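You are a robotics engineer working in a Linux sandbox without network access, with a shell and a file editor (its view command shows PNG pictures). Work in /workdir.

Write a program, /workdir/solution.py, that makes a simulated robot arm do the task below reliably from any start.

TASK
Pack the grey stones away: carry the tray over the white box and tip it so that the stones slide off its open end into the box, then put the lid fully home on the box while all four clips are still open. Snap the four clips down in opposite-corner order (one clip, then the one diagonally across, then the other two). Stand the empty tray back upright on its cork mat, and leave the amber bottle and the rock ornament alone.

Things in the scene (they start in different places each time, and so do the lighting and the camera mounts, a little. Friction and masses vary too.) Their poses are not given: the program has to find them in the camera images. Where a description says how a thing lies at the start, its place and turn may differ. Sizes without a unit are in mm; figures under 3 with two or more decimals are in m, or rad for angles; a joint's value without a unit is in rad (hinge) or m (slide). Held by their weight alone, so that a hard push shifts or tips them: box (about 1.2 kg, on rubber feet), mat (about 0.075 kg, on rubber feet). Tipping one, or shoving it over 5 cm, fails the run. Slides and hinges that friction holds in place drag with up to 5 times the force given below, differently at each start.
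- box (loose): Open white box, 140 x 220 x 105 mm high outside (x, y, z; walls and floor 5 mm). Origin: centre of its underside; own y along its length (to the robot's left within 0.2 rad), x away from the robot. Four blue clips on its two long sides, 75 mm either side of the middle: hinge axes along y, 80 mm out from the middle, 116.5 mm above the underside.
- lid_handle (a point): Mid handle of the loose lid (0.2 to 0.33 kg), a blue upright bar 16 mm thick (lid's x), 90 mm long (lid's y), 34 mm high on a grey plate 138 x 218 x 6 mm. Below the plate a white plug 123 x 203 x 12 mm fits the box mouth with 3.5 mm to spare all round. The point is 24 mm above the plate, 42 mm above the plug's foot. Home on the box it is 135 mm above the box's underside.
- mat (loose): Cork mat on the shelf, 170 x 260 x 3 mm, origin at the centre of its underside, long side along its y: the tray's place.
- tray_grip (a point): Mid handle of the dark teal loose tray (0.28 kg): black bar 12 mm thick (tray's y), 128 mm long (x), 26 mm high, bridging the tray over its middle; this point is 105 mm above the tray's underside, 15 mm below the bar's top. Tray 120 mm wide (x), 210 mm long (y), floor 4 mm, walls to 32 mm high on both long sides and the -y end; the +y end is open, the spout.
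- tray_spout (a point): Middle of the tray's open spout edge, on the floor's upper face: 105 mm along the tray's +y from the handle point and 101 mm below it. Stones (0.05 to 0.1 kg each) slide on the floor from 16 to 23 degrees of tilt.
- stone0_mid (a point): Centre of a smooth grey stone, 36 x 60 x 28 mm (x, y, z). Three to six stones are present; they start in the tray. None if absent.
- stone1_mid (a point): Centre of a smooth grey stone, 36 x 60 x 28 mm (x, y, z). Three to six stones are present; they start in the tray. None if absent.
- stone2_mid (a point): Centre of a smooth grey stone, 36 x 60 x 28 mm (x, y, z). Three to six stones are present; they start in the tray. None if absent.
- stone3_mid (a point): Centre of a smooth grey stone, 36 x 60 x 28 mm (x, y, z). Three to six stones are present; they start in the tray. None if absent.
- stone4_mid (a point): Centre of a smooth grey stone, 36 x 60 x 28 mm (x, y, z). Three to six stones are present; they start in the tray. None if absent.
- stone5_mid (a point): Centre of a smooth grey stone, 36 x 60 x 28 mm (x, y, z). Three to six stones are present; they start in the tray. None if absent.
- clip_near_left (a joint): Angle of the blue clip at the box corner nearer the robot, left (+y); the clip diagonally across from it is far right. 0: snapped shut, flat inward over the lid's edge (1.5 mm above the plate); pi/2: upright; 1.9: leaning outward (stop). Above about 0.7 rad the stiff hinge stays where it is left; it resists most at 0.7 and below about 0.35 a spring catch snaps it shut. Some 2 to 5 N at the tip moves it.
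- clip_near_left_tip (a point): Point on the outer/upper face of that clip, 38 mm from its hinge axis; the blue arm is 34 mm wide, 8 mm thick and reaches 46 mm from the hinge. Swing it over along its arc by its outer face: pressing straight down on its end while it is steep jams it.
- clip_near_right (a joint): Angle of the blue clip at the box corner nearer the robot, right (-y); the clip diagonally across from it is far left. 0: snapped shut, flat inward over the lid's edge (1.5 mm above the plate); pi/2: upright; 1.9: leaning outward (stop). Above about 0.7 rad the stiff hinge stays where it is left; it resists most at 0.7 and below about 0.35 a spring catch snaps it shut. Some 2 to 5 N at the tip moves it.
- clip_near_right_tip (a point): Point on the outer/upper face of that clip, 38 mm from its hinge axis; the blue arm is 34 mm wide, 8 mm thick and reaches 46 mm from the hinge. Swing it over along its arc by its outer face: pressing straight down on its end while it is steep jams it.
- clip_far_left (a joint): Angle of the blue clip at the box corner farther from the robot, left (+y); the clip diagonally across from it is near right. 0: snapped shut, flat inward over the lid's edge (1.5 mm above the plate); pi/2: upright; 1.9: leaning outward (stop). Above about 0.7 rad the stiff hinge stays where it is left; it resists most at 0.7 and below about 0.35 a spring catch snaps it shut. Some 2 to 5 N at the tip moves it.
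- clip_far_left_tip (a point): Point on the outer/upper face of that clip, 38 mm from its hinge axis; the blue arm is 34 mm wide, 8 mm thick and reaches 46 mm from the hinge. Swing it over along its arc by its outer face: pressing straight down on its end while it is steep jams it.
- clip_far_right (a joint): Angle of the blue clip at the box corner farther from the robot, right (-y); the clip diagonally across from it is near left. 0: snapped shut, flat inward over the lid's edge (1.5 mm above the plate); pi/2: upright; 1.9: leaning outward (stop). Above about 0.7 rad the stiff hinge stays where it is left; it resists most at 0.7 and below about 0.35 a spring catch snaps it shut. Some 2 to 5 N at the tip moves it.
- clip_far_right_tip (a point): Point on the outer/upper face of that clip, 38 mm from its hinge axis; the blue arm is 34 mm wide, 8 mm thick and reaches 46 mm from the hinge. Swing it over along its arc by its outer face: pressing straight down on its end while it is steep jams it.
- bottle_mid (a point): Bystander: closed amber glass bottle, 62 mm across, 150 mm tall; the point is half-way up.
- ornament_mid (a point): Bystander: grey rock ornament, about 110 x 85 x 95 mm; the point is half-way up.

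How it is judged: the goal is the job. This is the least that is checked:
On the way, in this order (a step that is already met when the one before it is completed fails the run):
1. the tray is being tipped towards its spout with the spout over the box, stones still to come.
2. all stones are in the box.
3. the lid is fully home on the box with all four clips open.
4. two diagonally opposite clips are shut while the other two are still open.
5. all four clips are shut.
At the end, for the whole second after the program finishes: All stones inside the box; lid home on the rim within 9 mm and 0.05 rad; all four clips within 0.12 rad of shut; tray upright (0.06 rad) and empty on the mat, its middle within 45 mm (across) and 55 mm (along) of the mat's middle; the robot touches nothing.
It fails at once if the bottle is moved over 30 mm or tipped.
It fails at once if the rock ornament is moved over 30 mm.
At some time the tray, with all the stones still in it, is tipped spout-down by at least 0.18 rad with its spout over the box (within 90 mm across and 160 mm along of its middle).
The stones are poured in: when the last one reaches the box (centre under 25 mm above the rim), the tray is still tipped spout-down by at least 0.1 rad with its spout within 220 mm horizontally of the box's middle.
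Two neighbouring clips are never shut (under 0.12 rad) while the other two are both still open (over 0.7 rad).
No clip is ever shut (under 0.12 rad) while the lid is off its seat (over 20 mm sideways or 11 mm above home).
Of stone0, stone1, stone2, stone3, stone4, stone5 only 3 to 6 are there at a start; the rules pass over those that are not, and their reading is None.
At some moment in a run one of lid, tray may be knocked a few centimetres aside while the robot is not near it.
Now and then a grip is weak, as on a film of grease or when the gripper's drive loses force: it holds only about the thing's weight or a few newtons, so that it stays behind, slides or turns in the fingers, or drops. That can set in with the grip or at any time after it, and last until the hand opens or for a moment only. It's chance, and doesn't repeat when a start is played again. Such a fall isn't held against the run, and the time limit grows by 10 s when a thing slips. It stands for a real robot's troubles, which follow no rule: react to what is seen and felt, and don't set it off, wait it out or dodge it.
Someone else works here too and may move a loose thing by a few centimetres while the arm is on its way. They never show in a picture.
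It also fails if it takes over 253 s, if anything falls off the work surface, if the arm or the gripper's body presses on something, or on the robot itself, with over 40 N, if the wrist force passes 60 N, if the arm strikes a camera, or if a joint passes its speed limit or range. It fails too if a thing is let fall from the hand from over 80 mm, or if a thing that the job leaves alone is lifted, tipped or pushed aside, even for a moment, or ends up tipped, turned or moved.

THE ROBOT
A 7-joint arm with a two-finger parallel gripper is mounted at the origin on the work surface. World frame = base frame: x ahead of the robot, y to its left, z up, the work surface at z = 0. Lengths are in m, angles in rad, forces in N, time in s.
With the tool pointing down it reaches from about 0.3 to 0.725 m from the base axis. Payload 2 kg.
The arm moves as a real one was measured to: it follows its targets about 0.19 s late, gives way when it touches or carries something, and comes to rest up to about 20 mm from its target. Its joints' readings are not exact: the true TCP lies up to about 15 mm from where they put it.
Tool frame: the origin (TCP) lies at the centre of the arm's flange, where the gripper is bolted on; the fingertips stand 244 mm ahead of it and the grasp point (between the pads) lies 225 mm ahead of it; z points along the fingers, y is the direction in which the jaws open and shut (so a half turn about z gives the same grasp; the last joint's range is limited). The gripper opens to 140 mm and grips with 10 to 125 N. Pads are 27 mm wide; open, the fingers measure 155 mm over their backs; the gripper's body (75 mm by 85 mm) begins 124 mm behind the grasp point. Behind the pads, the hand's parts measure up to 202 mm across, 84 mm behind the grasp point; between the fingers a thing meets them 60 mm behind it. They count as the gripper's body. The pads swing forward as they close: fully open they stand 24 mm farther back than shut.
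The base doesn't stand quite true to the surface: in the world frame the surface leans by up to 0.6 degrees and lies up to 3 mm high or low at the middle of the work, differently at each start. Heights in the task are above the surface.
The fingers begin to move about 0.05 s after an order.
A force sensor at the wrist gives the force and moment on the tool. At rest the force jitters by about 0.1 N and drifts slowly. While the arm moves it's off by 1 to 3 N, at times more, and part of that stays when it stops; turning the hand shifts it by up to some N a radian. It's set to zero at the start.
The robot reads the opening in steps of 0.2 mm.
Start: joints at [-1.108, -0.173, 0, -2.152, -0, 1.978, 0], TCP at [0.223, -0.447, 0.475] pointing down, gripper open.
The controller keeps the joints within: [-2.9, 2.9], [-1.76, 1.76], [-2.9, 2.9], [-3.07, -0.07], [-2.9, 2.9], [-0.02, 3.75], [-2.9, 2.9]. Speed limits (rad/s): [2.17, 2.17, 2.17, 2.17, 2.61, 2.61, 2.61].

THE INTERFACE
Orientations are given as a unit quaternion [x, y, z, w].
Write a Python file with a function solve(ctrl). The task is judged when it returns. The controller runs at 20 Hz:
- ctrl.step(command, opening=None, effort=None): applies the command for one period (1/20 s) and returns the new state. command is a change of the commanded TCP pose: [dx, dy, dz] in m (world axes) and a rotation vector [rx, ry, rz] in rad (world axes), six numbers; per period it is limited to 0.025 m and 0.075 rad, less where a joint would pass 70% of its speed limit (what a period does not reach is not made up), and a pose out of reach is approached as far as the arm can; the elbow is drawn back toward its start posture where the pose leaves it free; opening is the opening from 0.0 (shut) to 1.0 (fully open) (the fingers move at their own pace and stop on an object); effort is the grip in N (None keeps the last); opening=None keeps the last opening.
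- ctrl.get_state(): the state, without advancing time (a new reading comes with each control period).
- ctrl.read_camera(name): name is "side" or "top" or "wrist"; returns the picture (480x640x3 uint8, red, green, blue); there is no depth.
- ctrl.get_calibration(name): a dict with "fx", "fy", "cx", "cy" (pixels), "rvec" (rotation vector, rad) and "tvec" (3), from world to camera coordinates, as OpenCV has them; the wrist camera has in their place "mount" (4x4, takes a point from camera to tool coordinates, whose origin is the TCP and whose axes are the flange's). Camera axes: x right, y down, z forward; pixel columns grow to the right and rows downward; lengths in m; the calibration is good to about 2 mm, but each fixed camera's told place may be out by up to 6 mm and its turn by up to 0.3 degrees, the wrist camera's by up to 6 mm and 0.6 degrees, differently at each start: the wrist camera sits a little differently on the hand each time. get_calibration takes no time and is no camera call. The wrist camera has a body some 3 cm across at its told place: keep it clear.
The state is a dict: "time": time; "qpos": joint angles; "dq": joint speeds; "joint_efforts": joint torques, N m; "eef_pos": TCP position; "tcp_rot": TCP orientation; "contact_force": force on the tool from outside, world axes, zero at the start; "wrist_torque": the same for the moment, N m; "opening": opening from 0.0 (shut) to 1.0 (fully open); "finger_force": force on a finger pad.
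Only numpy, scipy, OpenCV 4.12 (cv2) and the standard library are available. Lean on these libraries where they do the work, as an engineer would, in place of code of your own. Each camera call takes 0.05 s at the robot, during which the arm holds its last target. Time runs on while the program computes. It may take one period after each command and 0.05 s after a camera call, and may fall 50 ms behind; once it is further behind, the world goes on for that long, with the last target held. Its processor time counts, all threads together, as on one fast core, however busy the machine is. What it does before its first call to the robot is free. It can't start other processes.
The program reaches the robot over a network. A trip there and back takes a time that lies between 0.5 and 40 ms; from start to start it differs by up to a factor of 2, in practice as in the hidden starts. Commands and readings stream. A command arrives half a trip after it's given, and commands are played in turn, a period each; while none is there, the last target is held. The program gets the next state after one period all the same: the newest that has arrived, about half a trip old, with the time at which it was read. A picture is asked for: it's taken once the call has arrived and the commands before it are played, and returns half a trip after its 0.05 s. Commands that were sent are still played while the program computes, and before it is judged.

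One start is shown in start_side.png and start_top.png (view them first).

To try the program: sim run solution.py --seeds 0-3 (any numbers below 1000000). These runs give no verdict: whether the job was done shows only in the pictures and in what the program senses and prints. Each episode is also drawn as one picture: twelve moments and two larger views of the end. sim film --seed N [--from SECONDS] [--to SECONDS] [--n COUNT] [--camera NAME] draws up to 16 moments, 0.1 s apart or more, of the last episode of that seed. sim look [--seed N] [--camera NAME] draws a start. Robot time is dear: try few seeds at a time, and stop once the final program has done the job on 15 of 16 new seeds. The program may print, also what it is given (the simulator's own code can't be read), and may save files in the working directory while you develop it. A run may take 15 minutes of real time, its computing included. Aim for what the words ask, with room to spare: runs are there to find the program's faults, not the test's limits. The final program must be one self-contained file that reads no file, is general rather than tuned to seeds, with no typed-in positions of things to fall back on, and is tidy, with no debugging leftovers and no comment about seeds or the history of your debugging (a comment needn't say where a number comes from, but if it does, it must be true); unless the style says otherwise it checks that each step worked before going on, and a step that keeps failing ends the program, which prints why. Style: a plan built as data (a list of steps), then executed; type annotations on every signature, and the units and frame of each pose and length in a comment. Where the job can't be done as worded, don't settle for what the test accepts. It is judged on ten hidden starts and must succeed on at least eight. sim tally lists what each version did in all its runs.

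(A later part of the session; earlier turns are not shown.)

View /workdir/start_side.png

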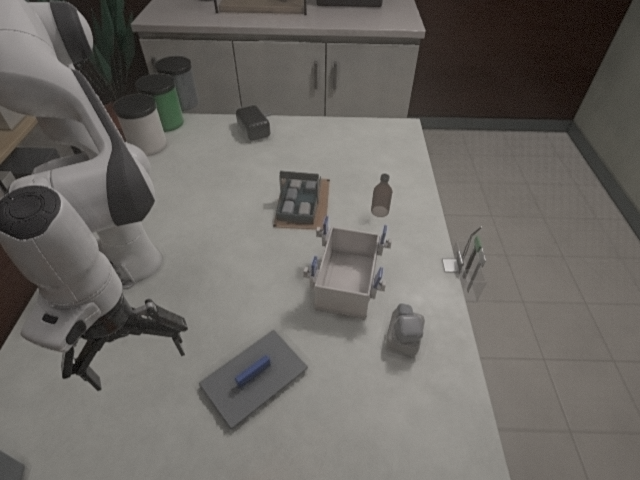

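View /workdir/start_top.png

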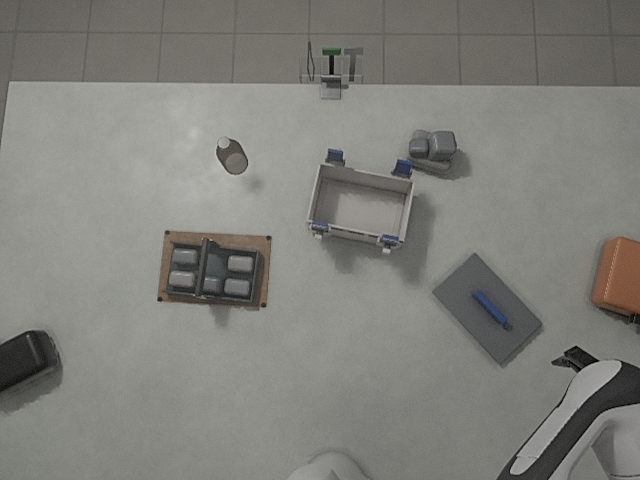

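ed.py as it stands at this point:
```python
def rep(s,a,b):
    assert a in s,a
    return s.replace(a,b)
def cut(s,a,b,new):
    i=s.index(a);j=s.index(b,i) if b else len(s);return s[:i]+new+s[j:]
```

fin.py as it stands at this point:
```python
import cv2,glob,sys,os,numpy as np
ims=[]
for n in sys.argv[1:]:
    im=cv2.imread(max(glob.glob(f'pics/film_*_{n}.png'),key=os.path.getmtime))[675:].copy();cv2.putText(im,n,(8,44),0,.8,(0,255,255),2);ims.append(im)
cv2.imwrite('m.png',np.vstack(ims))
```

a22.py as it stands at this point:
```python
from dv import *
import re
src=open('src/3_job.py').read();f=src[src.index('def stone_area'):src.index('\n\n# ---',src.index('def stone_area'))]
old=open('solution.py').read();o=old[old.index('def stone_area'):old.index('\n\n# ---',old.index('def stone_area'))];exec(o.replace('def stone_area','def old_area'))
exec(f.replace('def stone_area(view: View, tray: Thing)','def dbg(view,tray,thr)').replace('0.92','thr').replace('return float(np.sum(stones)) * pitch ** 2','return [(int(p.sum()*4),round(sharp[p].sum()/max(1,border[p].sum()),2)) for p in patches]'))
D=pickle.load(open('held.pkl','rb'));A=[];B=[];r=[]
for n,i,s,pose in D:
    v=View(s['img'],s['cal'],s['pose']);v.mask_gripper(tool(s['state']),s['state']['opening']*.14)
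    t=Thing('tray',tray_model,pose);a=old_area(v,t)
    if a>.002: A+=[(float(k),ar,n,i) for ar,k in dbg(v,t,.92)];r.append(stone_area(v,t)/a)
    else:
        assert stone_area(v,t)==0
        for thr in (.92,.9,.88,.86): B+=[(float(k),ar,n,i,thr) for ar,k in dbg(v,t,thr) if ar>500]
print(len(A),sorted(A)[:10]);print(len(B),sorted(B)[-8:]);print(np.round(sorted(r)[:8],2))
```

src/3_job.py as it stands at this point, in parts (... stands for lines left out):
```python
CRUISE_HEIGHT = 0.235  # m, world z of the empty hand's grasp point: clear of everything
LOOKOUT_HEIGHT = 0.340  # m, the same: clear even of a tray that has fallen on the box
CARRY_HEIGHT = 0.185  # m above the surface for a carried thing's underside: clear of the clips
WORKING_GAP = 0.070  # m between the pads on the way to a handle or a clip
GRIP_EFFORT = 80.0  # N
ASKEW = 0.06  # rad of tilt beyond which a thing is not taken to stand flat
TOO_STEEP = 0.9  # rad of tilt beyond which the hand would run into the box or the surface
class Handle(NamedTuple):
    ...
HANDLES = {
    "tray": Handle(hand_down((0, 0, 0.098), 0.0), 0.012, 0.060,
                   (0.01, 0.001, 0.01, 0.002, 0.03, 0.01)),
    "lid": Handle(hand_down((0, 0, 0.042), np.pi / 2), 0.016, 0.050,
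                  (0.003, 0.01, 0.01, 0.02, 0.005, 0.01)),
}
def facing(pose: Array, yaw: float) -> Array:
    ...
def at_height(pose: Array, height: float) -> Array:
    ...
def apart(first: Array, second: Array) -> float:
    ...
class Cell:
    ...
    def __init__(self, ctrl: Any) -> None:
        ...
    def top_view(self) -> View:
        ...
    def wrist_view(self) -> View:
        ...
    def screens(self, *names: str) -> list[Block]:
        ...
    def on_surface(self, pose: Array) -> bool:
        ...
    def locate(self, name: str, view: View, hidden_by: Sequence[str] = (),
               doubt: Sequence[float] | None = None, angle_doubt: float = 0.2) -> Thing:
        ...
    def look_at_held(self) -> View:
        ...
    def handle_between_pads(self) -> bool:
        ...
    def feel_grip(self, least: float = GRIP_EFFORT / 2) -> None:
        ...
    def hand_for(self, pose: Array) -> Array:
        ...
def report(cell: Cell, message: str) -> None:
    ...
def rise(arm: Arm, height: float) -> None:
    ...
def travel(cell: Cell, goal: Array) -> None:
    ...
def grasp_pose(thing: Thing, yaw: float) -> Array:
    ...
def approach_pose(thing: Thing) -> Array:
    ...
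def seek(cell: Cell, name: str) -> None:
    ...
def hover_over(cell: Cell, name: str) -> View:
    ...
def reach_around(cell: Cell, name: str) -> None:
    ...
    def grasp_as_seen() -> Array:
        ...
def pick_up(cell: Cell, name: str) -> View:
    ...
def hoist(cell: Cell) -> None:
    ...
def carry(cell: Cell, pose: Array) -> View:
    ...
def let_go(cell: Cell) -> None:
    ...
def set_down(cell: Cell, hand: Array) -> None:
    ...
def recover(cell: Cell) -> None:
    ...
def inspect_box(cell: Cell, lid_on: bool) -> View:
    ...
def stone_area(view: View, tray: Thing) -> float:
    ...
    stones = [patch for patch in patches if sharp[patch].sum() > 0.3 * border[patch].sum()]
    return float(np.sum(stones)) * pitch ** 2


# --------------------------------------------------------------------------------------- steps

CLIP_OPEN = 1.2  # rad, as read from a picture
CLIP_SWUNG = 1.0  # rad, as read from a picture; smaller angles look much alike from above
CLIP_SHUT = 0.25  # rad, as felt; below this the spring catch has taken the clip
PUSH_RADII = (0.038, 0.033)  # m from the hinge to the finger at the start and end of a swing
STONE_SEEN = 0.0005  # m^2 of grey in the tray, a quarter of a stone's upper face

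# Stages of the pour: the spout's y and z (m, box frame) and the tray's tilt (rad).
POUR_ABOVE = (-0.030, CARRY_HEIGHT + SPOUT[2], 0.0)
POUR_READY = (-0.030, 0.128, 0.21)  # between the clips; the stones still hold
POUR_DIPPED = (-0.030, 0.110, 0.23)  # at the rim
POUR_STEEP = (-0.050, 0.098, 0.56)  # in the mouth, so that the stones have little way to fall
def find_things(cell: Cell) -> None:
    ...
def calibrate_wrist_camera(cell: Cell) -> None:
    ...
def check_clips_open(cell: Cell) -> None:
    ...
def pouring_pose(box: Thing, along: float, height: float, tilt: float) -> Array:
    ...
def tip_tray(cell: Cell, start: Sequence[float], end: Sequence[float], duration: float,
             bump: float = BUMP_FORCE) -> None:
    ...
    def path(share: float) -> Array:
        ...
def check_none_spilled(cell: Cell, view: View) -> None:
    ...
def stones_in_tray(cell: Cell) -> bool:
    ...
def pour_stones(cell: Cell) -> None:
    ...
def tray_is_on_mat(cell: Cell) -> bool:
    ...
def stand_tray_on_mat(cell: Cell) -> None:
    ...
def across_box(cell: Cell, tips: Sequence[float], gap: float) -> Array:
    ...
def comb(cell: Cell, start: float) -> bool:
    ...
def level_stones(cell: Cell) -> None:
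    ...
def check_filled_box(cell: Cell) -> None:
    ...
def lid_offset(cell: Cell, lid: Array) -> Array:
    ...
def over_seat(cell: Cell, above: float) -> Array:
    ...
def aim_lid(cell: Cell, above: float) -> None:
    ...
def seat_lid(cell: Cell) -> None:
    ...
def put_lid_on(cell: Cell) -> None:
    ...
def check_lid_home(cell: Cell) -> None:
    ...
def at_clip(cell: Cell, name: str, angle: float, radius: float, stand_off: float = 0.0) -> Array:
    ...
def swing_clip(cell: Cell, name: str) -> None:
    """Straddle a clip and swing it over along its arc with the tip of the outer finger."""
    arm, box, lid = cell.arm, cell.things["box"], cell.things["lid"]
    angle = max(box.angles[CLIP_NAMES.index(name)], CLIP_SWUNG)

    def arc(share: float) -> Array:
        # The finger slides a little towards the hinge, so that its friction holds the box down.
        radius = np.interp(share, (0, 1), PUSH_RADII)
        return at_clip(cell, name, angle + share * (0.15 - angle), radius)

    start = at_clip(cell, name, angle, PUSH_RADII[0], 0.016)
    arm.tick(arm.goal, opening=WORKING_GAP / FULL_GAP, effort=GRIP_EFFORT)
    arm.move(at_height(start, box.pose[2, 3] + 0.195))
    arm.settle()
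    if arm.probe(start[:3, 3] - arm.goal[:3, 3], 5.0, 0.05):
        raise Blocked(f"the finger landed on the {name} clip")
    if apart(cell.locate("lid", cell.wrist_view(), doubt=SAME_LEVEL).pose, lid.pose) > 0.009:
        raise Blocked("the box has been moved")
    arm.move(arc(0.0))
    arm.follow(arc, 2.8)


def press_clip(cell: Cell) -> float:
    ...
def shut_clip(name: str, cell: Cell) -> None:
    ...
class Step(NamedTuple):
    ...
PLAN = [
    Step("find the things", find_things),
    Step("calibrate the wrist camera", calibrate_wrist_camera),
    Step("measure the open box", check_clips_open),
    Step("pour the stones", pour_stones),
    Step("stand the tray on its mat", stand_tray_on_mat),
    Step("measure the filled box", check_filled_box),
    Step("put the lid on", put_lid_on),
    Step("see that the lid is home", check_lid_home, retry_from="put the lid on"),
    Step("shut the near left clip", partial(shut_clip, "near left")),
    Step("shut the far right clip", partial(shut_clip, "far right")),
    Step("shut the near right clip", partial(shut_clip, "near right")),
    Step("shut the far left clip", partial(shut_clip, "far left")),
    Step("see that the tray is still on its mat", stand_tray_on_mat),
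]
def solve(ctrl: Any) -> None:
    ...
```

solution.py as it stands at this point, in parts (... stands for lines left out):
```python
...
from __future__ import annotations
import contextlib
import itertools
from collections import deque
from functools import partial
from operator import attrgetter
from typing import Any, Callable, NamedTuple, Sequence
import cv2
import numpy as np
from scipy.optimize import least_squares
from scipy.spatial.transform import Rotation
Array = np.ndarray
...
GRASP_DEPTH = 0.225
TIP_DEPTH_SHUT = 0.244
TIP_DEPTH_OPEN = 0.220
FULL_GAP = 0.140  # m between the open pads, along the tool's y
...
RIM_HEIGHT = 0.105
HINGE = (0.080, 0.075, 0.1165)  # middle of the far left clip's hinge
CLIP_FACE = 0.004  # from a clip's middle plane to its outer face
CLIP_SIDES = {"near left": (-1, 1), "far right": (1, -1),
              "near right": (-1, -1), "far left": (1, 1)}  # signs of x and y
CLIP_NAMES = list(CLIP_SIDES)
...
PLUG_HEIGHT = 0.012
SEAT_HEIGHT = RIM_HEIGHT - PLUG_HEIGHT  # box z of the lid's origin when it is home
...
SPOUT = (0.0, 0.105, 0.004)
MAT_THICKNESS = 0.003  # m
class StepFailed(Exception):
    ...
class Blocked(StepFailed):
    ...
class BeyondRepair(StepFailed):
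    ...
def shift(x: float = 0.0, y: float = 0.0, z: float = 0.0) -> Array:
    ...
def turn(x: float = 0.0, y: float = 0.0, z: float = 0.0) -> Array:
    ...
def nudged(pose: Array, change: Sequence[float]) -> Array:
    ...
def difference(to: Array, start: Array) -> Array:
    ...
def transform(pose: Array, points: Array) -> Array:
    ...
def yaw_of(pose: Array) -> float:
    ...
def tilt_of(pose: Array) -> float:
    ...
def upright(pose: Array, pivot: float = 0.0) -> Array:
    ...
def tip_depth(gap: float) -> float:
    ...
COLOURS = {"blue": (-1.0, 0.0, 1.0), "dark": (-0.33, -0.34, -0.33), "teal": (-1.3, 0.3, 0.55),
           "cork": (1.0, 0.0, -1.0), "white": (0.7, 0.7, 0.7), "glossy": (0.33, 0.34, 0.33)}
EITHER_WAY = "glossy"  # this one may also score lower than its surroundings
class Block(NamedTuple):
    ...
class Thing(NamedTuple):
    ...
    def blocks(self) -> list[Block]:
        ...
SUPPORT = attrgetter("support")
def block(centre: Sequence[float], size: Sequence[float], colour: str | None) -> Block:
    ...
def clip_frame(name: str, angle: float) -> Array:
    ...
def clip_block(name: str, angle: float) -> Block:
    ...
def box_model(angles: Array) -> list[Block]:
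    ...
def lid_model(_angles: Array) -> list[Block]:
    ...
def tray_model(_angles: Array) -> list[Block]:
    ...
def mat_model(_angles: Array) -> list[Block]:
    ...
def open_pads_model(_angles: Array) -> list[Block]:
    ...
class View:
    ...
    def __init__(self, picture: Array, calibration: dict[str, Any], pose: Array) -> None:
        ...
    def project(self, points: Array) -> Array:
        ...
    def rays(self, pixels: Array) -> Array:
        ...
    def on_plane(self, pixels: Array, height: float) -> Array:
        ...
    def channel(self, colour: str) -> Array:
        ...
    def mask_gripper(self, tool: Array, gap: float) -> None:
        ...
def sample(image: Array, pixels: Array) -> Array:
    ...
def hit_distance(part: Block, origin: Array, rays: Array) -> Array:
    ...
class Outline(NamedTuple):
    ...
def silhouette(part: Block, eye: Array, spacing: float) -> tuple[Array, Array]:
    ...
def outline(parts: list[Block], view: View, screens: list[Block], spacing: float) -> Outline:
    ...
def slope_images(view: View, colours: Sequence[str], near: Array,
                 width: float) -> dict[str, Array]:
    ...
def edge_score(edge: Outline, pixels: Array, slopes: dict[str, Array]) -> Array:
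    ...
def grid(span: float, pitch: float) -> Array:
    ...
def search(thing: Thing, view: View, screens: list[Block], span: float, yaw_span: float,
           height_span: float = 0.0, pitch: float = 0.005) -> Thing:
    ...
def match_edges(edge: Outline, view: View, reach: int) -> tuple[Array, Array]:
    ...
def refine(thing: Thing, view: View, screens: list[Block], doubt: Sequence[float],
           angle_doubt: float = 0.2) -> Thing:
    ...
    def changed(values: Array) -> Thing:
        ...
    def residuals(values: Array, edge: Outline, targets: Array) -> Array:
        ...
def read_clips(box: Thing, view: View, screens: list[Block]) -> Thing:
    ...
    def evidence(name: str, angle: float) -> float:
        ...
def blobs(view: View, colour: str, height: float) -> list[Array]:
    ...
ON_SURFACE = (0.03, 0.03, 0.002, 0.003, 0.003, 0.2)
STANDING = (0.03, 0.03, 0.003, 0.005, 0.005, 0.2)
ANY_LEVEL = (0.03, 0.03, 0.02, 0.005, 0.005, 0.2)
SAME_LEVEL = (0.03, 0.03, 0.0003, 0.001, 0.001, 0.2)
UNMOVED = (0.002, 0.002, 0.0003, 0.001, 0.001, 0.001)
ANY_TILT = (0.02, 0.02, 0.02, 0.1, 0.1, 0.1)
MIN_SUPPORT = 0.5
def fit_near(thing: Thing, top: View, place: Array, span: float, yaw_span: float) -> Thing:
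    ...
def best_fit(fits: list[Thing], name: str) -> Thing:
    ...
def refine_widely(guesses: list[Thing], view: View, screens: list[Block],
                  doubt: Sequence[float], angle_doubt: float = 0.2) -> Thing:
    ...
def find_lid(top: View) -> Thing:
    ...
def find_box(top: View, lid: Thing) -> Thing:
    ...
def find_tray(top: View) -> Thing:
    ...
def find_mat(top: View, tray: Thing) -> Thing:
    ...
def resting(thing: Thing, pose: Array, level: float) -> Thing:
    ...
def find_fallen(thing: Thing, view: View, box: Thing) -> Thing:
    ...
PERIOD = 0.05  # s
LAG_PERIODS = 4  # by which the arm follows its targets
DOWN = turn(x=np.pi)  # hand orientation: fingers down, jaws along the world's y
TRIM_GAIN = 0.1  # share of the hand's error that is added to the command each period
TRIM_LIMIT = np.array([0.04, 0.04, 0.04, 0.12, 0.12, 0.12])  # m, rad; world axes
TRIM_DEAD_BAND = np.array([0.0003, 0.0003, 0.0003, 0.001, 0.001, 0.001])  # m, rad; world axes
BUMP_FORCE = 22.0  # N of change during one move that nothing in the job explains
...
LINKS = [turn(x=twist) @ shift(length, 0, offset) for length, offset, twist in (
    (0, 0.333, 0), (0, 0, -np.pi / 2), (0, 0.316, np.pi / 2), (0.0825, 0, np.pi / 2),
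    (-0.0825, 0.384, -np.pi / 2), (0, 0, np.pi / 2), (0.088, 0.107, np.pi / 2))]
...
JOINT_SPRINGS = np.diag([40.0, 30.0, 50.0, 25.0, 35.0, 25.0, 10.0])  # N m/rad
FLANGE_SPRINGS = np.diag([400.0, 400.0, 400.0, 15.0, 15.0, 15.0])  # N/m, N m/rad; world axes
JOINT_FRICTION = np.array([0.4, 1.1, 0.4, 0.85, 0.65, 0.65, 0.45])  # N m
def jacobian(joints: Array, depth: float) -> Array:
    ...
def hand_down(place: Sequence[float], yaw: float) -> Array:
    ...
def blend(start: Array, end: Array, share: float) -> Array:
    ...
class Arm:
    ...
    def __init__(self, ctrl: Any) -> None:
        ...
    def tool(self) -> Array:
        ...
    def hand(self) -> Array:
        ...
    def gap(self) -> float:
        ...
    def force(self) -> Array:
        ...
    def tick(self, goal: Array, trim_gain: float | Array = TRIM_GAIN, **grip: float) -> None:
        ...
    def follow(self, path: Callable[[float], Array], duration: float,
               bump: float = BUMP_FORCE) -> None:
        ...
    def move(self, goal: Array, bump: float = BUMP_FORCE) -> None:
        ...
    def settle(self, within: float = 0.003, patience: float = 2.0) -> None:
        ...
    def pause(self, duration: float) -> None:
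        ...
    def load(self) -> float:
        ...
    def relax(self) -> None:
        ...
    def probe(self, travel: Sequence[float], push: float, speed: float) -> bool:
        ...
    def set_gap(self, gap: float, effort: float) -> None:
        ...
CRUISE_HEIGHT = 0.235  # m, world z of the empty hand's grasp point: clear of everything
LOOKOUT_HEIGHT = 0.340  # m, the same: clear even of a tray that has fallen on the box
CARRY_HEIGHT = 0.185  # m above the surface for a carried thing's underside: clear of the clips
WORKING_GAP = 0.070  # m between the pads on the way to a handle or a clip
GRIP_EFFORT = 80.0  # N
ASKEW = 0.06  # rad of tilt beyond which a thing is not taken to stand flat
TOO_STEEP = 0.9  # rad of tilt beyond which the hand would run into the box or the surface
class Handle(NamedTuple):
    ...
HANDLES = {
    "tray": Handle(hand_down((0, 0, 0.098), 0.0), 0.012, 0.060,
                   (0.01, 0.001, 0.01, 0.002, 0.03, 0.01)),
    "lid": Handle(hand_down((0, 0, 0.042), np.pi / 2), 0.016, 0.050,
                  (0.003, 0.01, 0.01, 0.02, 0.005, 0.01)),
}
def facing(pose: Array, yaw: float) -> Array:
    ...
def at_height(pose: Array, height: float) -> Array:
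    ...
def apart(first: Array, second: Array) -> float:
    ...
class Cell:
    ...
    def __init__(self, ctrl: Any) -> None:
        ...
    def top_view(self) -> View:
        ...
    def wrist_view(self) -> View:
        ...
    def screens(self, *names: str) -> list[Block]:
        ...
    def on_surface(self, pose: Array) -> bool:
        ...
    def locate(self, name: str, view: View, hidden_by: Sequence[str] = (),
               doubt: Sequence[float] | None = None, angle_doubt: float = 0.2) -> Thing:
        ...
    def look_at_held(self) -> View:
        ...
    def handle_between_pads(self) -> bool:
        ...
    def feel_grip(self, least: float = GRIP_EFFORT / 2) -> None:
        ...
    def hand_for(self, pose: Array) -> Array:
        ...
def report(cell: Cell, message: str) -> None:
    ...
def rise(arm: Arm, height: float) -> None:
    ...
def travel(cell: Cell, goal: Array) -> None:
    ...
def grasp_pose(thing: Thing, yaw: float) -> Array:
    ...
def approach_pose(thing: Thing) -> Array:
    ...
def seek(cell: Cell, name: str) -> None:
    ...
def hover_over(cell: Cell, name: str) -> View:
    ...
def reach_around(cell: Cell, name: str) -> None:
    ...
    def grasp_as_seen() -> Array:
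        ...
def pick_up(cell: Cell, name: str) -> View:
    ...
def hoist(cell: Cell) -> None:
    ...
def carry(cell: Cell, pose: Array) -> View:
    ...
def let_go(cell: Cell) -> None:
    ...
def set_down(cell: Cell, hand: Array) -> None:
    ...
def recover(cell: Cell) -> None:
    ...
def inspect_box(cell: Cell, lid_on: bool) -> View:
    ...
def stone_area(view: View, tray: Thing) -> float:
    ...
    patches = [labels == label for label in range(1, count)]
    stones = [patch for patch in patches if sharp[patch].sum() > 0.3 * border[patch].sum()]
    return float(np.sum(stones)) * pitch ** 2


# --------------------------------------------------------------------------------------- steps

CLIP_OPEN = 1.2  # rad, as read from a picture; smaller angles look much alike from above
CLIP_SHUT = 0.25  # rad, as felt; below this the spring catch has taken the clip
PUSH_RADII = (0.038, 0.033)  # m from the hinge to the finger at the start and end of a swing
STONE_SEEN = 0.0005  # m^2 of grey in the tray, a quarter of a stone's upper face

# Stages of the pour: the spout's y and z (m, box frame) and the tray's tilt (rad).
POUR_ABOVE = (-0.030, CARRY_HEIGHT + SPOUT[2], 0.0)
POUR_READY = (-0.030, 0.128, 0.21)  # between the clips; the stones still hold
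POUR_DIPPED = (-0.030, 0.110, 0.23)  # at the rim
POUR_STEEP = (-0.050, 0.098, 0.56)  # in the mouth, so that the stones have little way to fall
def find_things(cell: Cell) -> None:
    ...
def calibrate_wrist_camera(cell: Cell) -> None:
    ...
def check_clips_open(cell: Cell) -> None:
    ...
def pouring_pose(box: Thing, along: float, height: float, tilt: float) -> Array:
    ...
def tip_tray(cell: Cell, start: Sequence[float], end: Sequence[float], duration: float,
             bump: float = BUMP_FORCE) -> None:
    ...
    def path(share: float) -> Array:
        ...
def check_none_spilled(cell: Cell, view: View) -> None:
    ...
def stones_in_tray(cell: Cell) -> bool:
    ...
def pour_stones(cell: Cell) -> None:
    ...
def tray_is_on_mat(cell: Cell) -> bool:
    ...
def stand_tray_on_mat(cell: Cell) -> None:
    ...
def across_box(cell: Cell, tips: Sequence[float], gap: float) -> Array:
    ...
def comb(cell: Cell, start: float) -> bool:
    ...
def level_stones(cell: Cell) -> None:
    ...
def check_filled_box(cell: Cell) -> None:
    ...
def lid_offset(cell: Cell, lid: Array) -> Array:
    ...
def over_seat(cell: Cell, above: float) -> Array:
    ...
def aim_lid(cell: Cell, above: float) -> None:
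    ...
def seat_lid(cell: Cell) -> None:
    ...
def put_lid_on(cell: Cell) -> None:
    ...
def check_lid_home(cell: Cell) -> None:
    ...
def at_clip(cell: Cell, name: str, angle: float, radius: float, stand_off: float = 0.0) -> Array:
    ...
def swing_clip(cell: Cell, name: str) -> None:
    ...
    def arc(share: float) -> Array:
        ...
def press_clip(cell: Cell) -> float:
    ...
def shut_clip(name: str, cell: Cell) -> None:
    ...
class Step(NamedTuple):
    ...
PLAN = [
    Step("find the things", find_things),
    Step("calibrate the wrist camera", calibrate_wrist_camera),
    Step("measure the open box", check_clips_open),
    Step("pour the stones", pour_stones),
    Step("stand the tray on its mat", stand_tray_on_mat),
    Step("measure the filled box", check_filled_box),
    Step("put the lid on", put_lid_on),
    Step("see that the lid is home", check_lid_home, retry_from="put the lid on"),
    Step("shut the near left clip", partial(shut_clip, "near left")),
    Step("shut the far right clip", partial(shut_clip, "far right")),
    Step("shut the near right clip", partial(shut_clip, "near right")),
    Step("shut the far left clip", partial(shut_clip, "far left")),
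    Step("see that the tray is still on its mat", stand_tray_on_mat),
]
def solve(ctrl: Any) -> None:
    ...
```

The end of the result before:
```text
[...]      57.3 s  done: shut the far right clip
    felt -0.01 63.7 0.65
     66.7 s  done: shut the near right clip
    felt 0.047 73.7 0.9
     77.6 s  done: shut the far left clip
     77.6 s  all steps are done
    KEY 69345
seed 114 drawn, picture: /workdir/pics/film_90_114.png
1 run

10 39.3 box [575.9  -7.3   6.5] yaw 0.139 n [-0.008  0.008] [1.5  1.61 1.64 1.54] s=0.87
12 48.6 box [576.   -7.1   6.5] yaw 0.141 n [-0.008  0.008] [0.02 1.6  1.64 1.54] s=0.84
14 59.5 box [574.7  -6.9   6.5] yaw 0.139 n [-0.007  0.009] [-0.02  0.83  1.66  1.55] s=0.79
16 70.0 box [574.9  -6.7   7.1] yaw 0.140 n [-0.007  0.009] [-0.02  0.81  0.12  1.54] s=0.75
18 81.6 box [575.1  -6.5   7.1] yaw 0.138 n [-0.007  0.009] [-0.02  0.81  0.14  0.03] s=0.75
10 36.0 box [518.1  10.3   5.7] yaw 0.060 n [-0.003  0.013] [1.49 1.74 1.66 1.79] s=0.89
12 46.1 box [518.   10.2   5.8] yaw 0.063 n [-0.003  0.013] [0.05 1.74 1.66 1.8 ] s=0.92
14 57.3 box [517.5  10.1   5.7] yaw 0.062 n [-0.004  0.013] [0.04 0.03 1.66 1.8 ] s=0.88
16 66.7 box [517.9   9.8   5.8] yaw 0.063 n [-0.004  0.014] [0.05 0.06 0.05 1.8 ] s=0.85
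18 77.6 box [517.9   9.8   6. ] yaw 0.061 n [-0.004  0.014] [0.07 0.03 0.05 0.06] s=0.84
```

```bash
cd /workdir && python3 - <<'P'
from ed import *
p='src/3_job.py';s=open(p).read()
s=rep(s,"""CLIP_OPEN = 1.2  # rad, as read from a picture
CLIP_SWUNG = 1.0  #""","""CLIP_OPEN = 1.2  #""").replace("CLIP_SWUNG","CLIP_OPEN")
open(p,'w').write(s)
P
cat src/*.py > solution.py; awk 'length>100{print FILENAME": "FNR}' solution.py; sed -n '/^CLIP_OPEN/,/^POUR_ABOVE/p;/^def put_lid_on/,/^class Step/p' solution.py
sim run solution.py --seeds 128-131 | grep -v "done: "; python3 fin.py 128 129 130 131
```

View /workdir/m.png

```text
CLIP_OPEN = 1.2  # rad, as read from a picture; smaller angles look much alike from above
CLIP_SHUT = 0.25  # rad, as felt; below this the spring catch has taken the clip
PUSH_RADII = (0.038, 0.033)  # m from the hinge to the finger at the start and end of a swing
STONE_SEEN = 0.0005  # m^2 of grey in the tray, a quarter of a stone's upper face

# Stages of the pour: the spout's y and z (m, box frame) and the tray's tilt (rad).
POUR_ABOVE = (-0.030, CARRY_HEIGHT + SPOUT[2], 0.0)
def put_lid_on(cell: Cell) -> None:
    """Fetch the lid and seat it. If that fails, measure the box from beside it and try again; if
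    it still fails, put the lid back and level the stones."""
    if cell.things["box"].angles.min() < CLIP_OPEN:
        raise BeyondRepair("the lid cannot be moved, as a clip is no longer open")
    pick_up(cell, "lid")
    taken_from = cell.rest
    hoist(cell)
    for attempt in range(2):
        if attempt:
            beside = shift(x=-0.13) @ upright(over_seat(cell, -SEAT_HEIGHT))
            beside = shift(*(0.03 * cell.hand_for(beside)[:3, 0])) @ beside
            cell.locate("box", carry(cell, beside), ["lid"], SAME_LEVEL, 0.02)
        try:
            seat_lid(cell)
        except Blocked as failure:
            report(cell, str(failure))
            cell.arm.relax()
            cell.rest = taken_from
        else:
            let_go(cell)
            return
    hoist(cell)
    set_down(cell, taken_from)
    level_stones(cell)
    raise StepFailed("the lid does not go home")


def check_lid_home(cell: Cell) -> None:
    """Measure the closed box and its clips, and see that the lid lies flat on its seat."""
    view = inspect_box(cell, lid_on=True)
    box, lid = cell.things["box"], cell.things["lid"]
    clips = box.blocks()[:len(CLIP_NAMES)]
    # A free fit can catch an edge behind the lid, so a fit at the seat's level competes with it.
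    seated = lid._replace(pose=facing(box.pose @ shift(z=SEAT_HEIGHT), yaw_of(lid.pose)))
    cell.things["lid"] = best_fit([refine(lid, view, clips, ANY_TILT),
                                   refine(seated, view, clips, SAME_LEVEL)], "lid")
    offset = lid_offset(cell, cell.things["lid"].pose)
    if np.abs(offset[:2, 3]).max() > 0.007 or offset[2, 3] > 0.004 or tilt_of(offset) > 0.045:
        raise StepFailed("the lid is not home")


def at_clip(cell: Cell, name: str, angle: float, radius: float, stand_off: float = 0.0) -> Array:
    """Hand pose (world frame) astride a clip at angle (rad), with the outer fingertip radius (m)
    from the hinge and stand_off (m, along the box's x) outside the clip's outer face."""
    x, y, z = transform(clip_frame(name, angle), np.array([radius, 0.0, CLIP_FACE]))
    x -= CLIP_SIDES[name][0] * (WORKING_GAP / 2 - stand_off)
    return across_box(cell, (x, y, z), WORKING_GAP)


def swing_clip(cell: Cell, name: str) -> None:
    """Straddle a clip and swing it over along its arc with the tip of the outer finger."""
    arm, box, lid = cell.arm, cell.things["box"], cell.things["lid"]
    angle = max(box.angles[CLIP_NAMES.index(name)], CLIP_OPEN)

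    def arc(share: float) -> Array:
        # The finger slides a little towards the hinge, so that its friction holds the box down.
        radius = np.interp(share, (0, 1), PUSH_RADII)
        return at_clip(cell, name, angle + share * (0.15 - angle), radius)

    start = at_clip(cell, name, angle, PUSH_RADII[0], 0.016)
    arm.tick(arm.goal, opening=WORKING_GAP / FULL_GAP, effort=GRIP_EFFORT)
    arm.move(at_height(start, box.pose[2, 3] + 0.195))
    arm.settle()
    if arm.probe(start[:3, 3] - arm.goal[:3, 3], 5.0, 0.05):
        raise Blocked(f"the finger landed on the {name} clip")
    if apart(cell.locate("lid", cell.wrist_view(), doubt=SAME_LEVEL).pose, lid.pose) > 0.009:
        raise Blocked("the box has been moved")
    arm.move(arc(0.0))
    arm.follow(arc, 2.8)


def press_clip(cell: Cell) -> float:
    """Press the clip just swung onto its stop; gives its angle (rad) by the fingertips' height."""
    arm = cell.arm
    arm.pause(LAG_PERIODS * PERIOD)
    if not arm.probe((0, 0, -0.04), 5.0, 0.025):
        raise Blocked("there is no clip under the finger")
    tips = np.linalg.inv(cell.things["box"].pose) @ arm.tool() @ shift(z=tip_depth(WORKING_GAP))
    return float(np.arctan2(tips[2, 3] - HINGE[2] - CLIP_FACE, PUSH_RADII[1]))


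def shut_clip(name: str, cell: Cell) -> None:
    """Swing a clip over, feel that it lies flat, and see that it stays so and the lid is home."""
    flat = False
    try:
        swing_clip(cell, name)
        flat = press_clip(cell) < CLIP_SHUT
    except Blocked as failure:
        report(cell, str(failure))
    cell.arm.relax()
    check_lid_home(cell)
    if not flat or cell.things["box"].angles[CLIP_NAMES.index(name)] > CLIP_OPEN:
        raise StepFailed(f"the {name} clip is not shut")


# ---------------------------------------------------------------------------------------- plan

class Step(NamedTuple):
seed 128: ran (119.56 s, 9.82 s of it while the program computed)
  peaks (forces smoothed over 0.04 s; joint_speed as a share of its limit): {'wrist_N': 14.92, 'joint_speed': 0.51}
  printed:
    118.1 s  all steps are done
seed 129: ran (135.47 s, 12.46 s of it while the program computed)
  peaks (forces smoothed over 0.04 s; joint_speed as a share of its limit): {'wrist_N': 13.86, 'joint_speed': 0.52}; upsets: ['tray knocked at 53.1 s']
  printed:
    133.9 s  all steps are done
seed 130: ran (123.88 s, 11.4 s of it while the program computed)
  peaks (forces smoothed over 0.04 s; joint_speed as a share of its limit): {'wrist_N': 16.35, 'joint_speed': 0.51}; upsets: ['box was moved 34 mm at 8.8 s', 'lid knocked at 37.0 s']
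  printed:
    122.4 s  all steps are done
seed 131: ran (117.99 s, 11.42 s of it while the program computed)
  peaks (forces smoothed over 0.04 s; joint_speed as a share of its limit): {'wrist_N': 14.79, 'joint_speed': 0.54}; upsets: ['lid knocked at 114.9 s']
  printed:
    116.5 s  all steps are done
seed 128 drawn, picture: /workdir/pics/film_94_128.png
seed 129 drawn, picture: /workdir/pics/film_94_129.png
seed 130 drawn, picture: /workdir/pics/film_94_130.png
seed 131 drawn, picture: /workdir/pics/film_94_131.png
4 run
```

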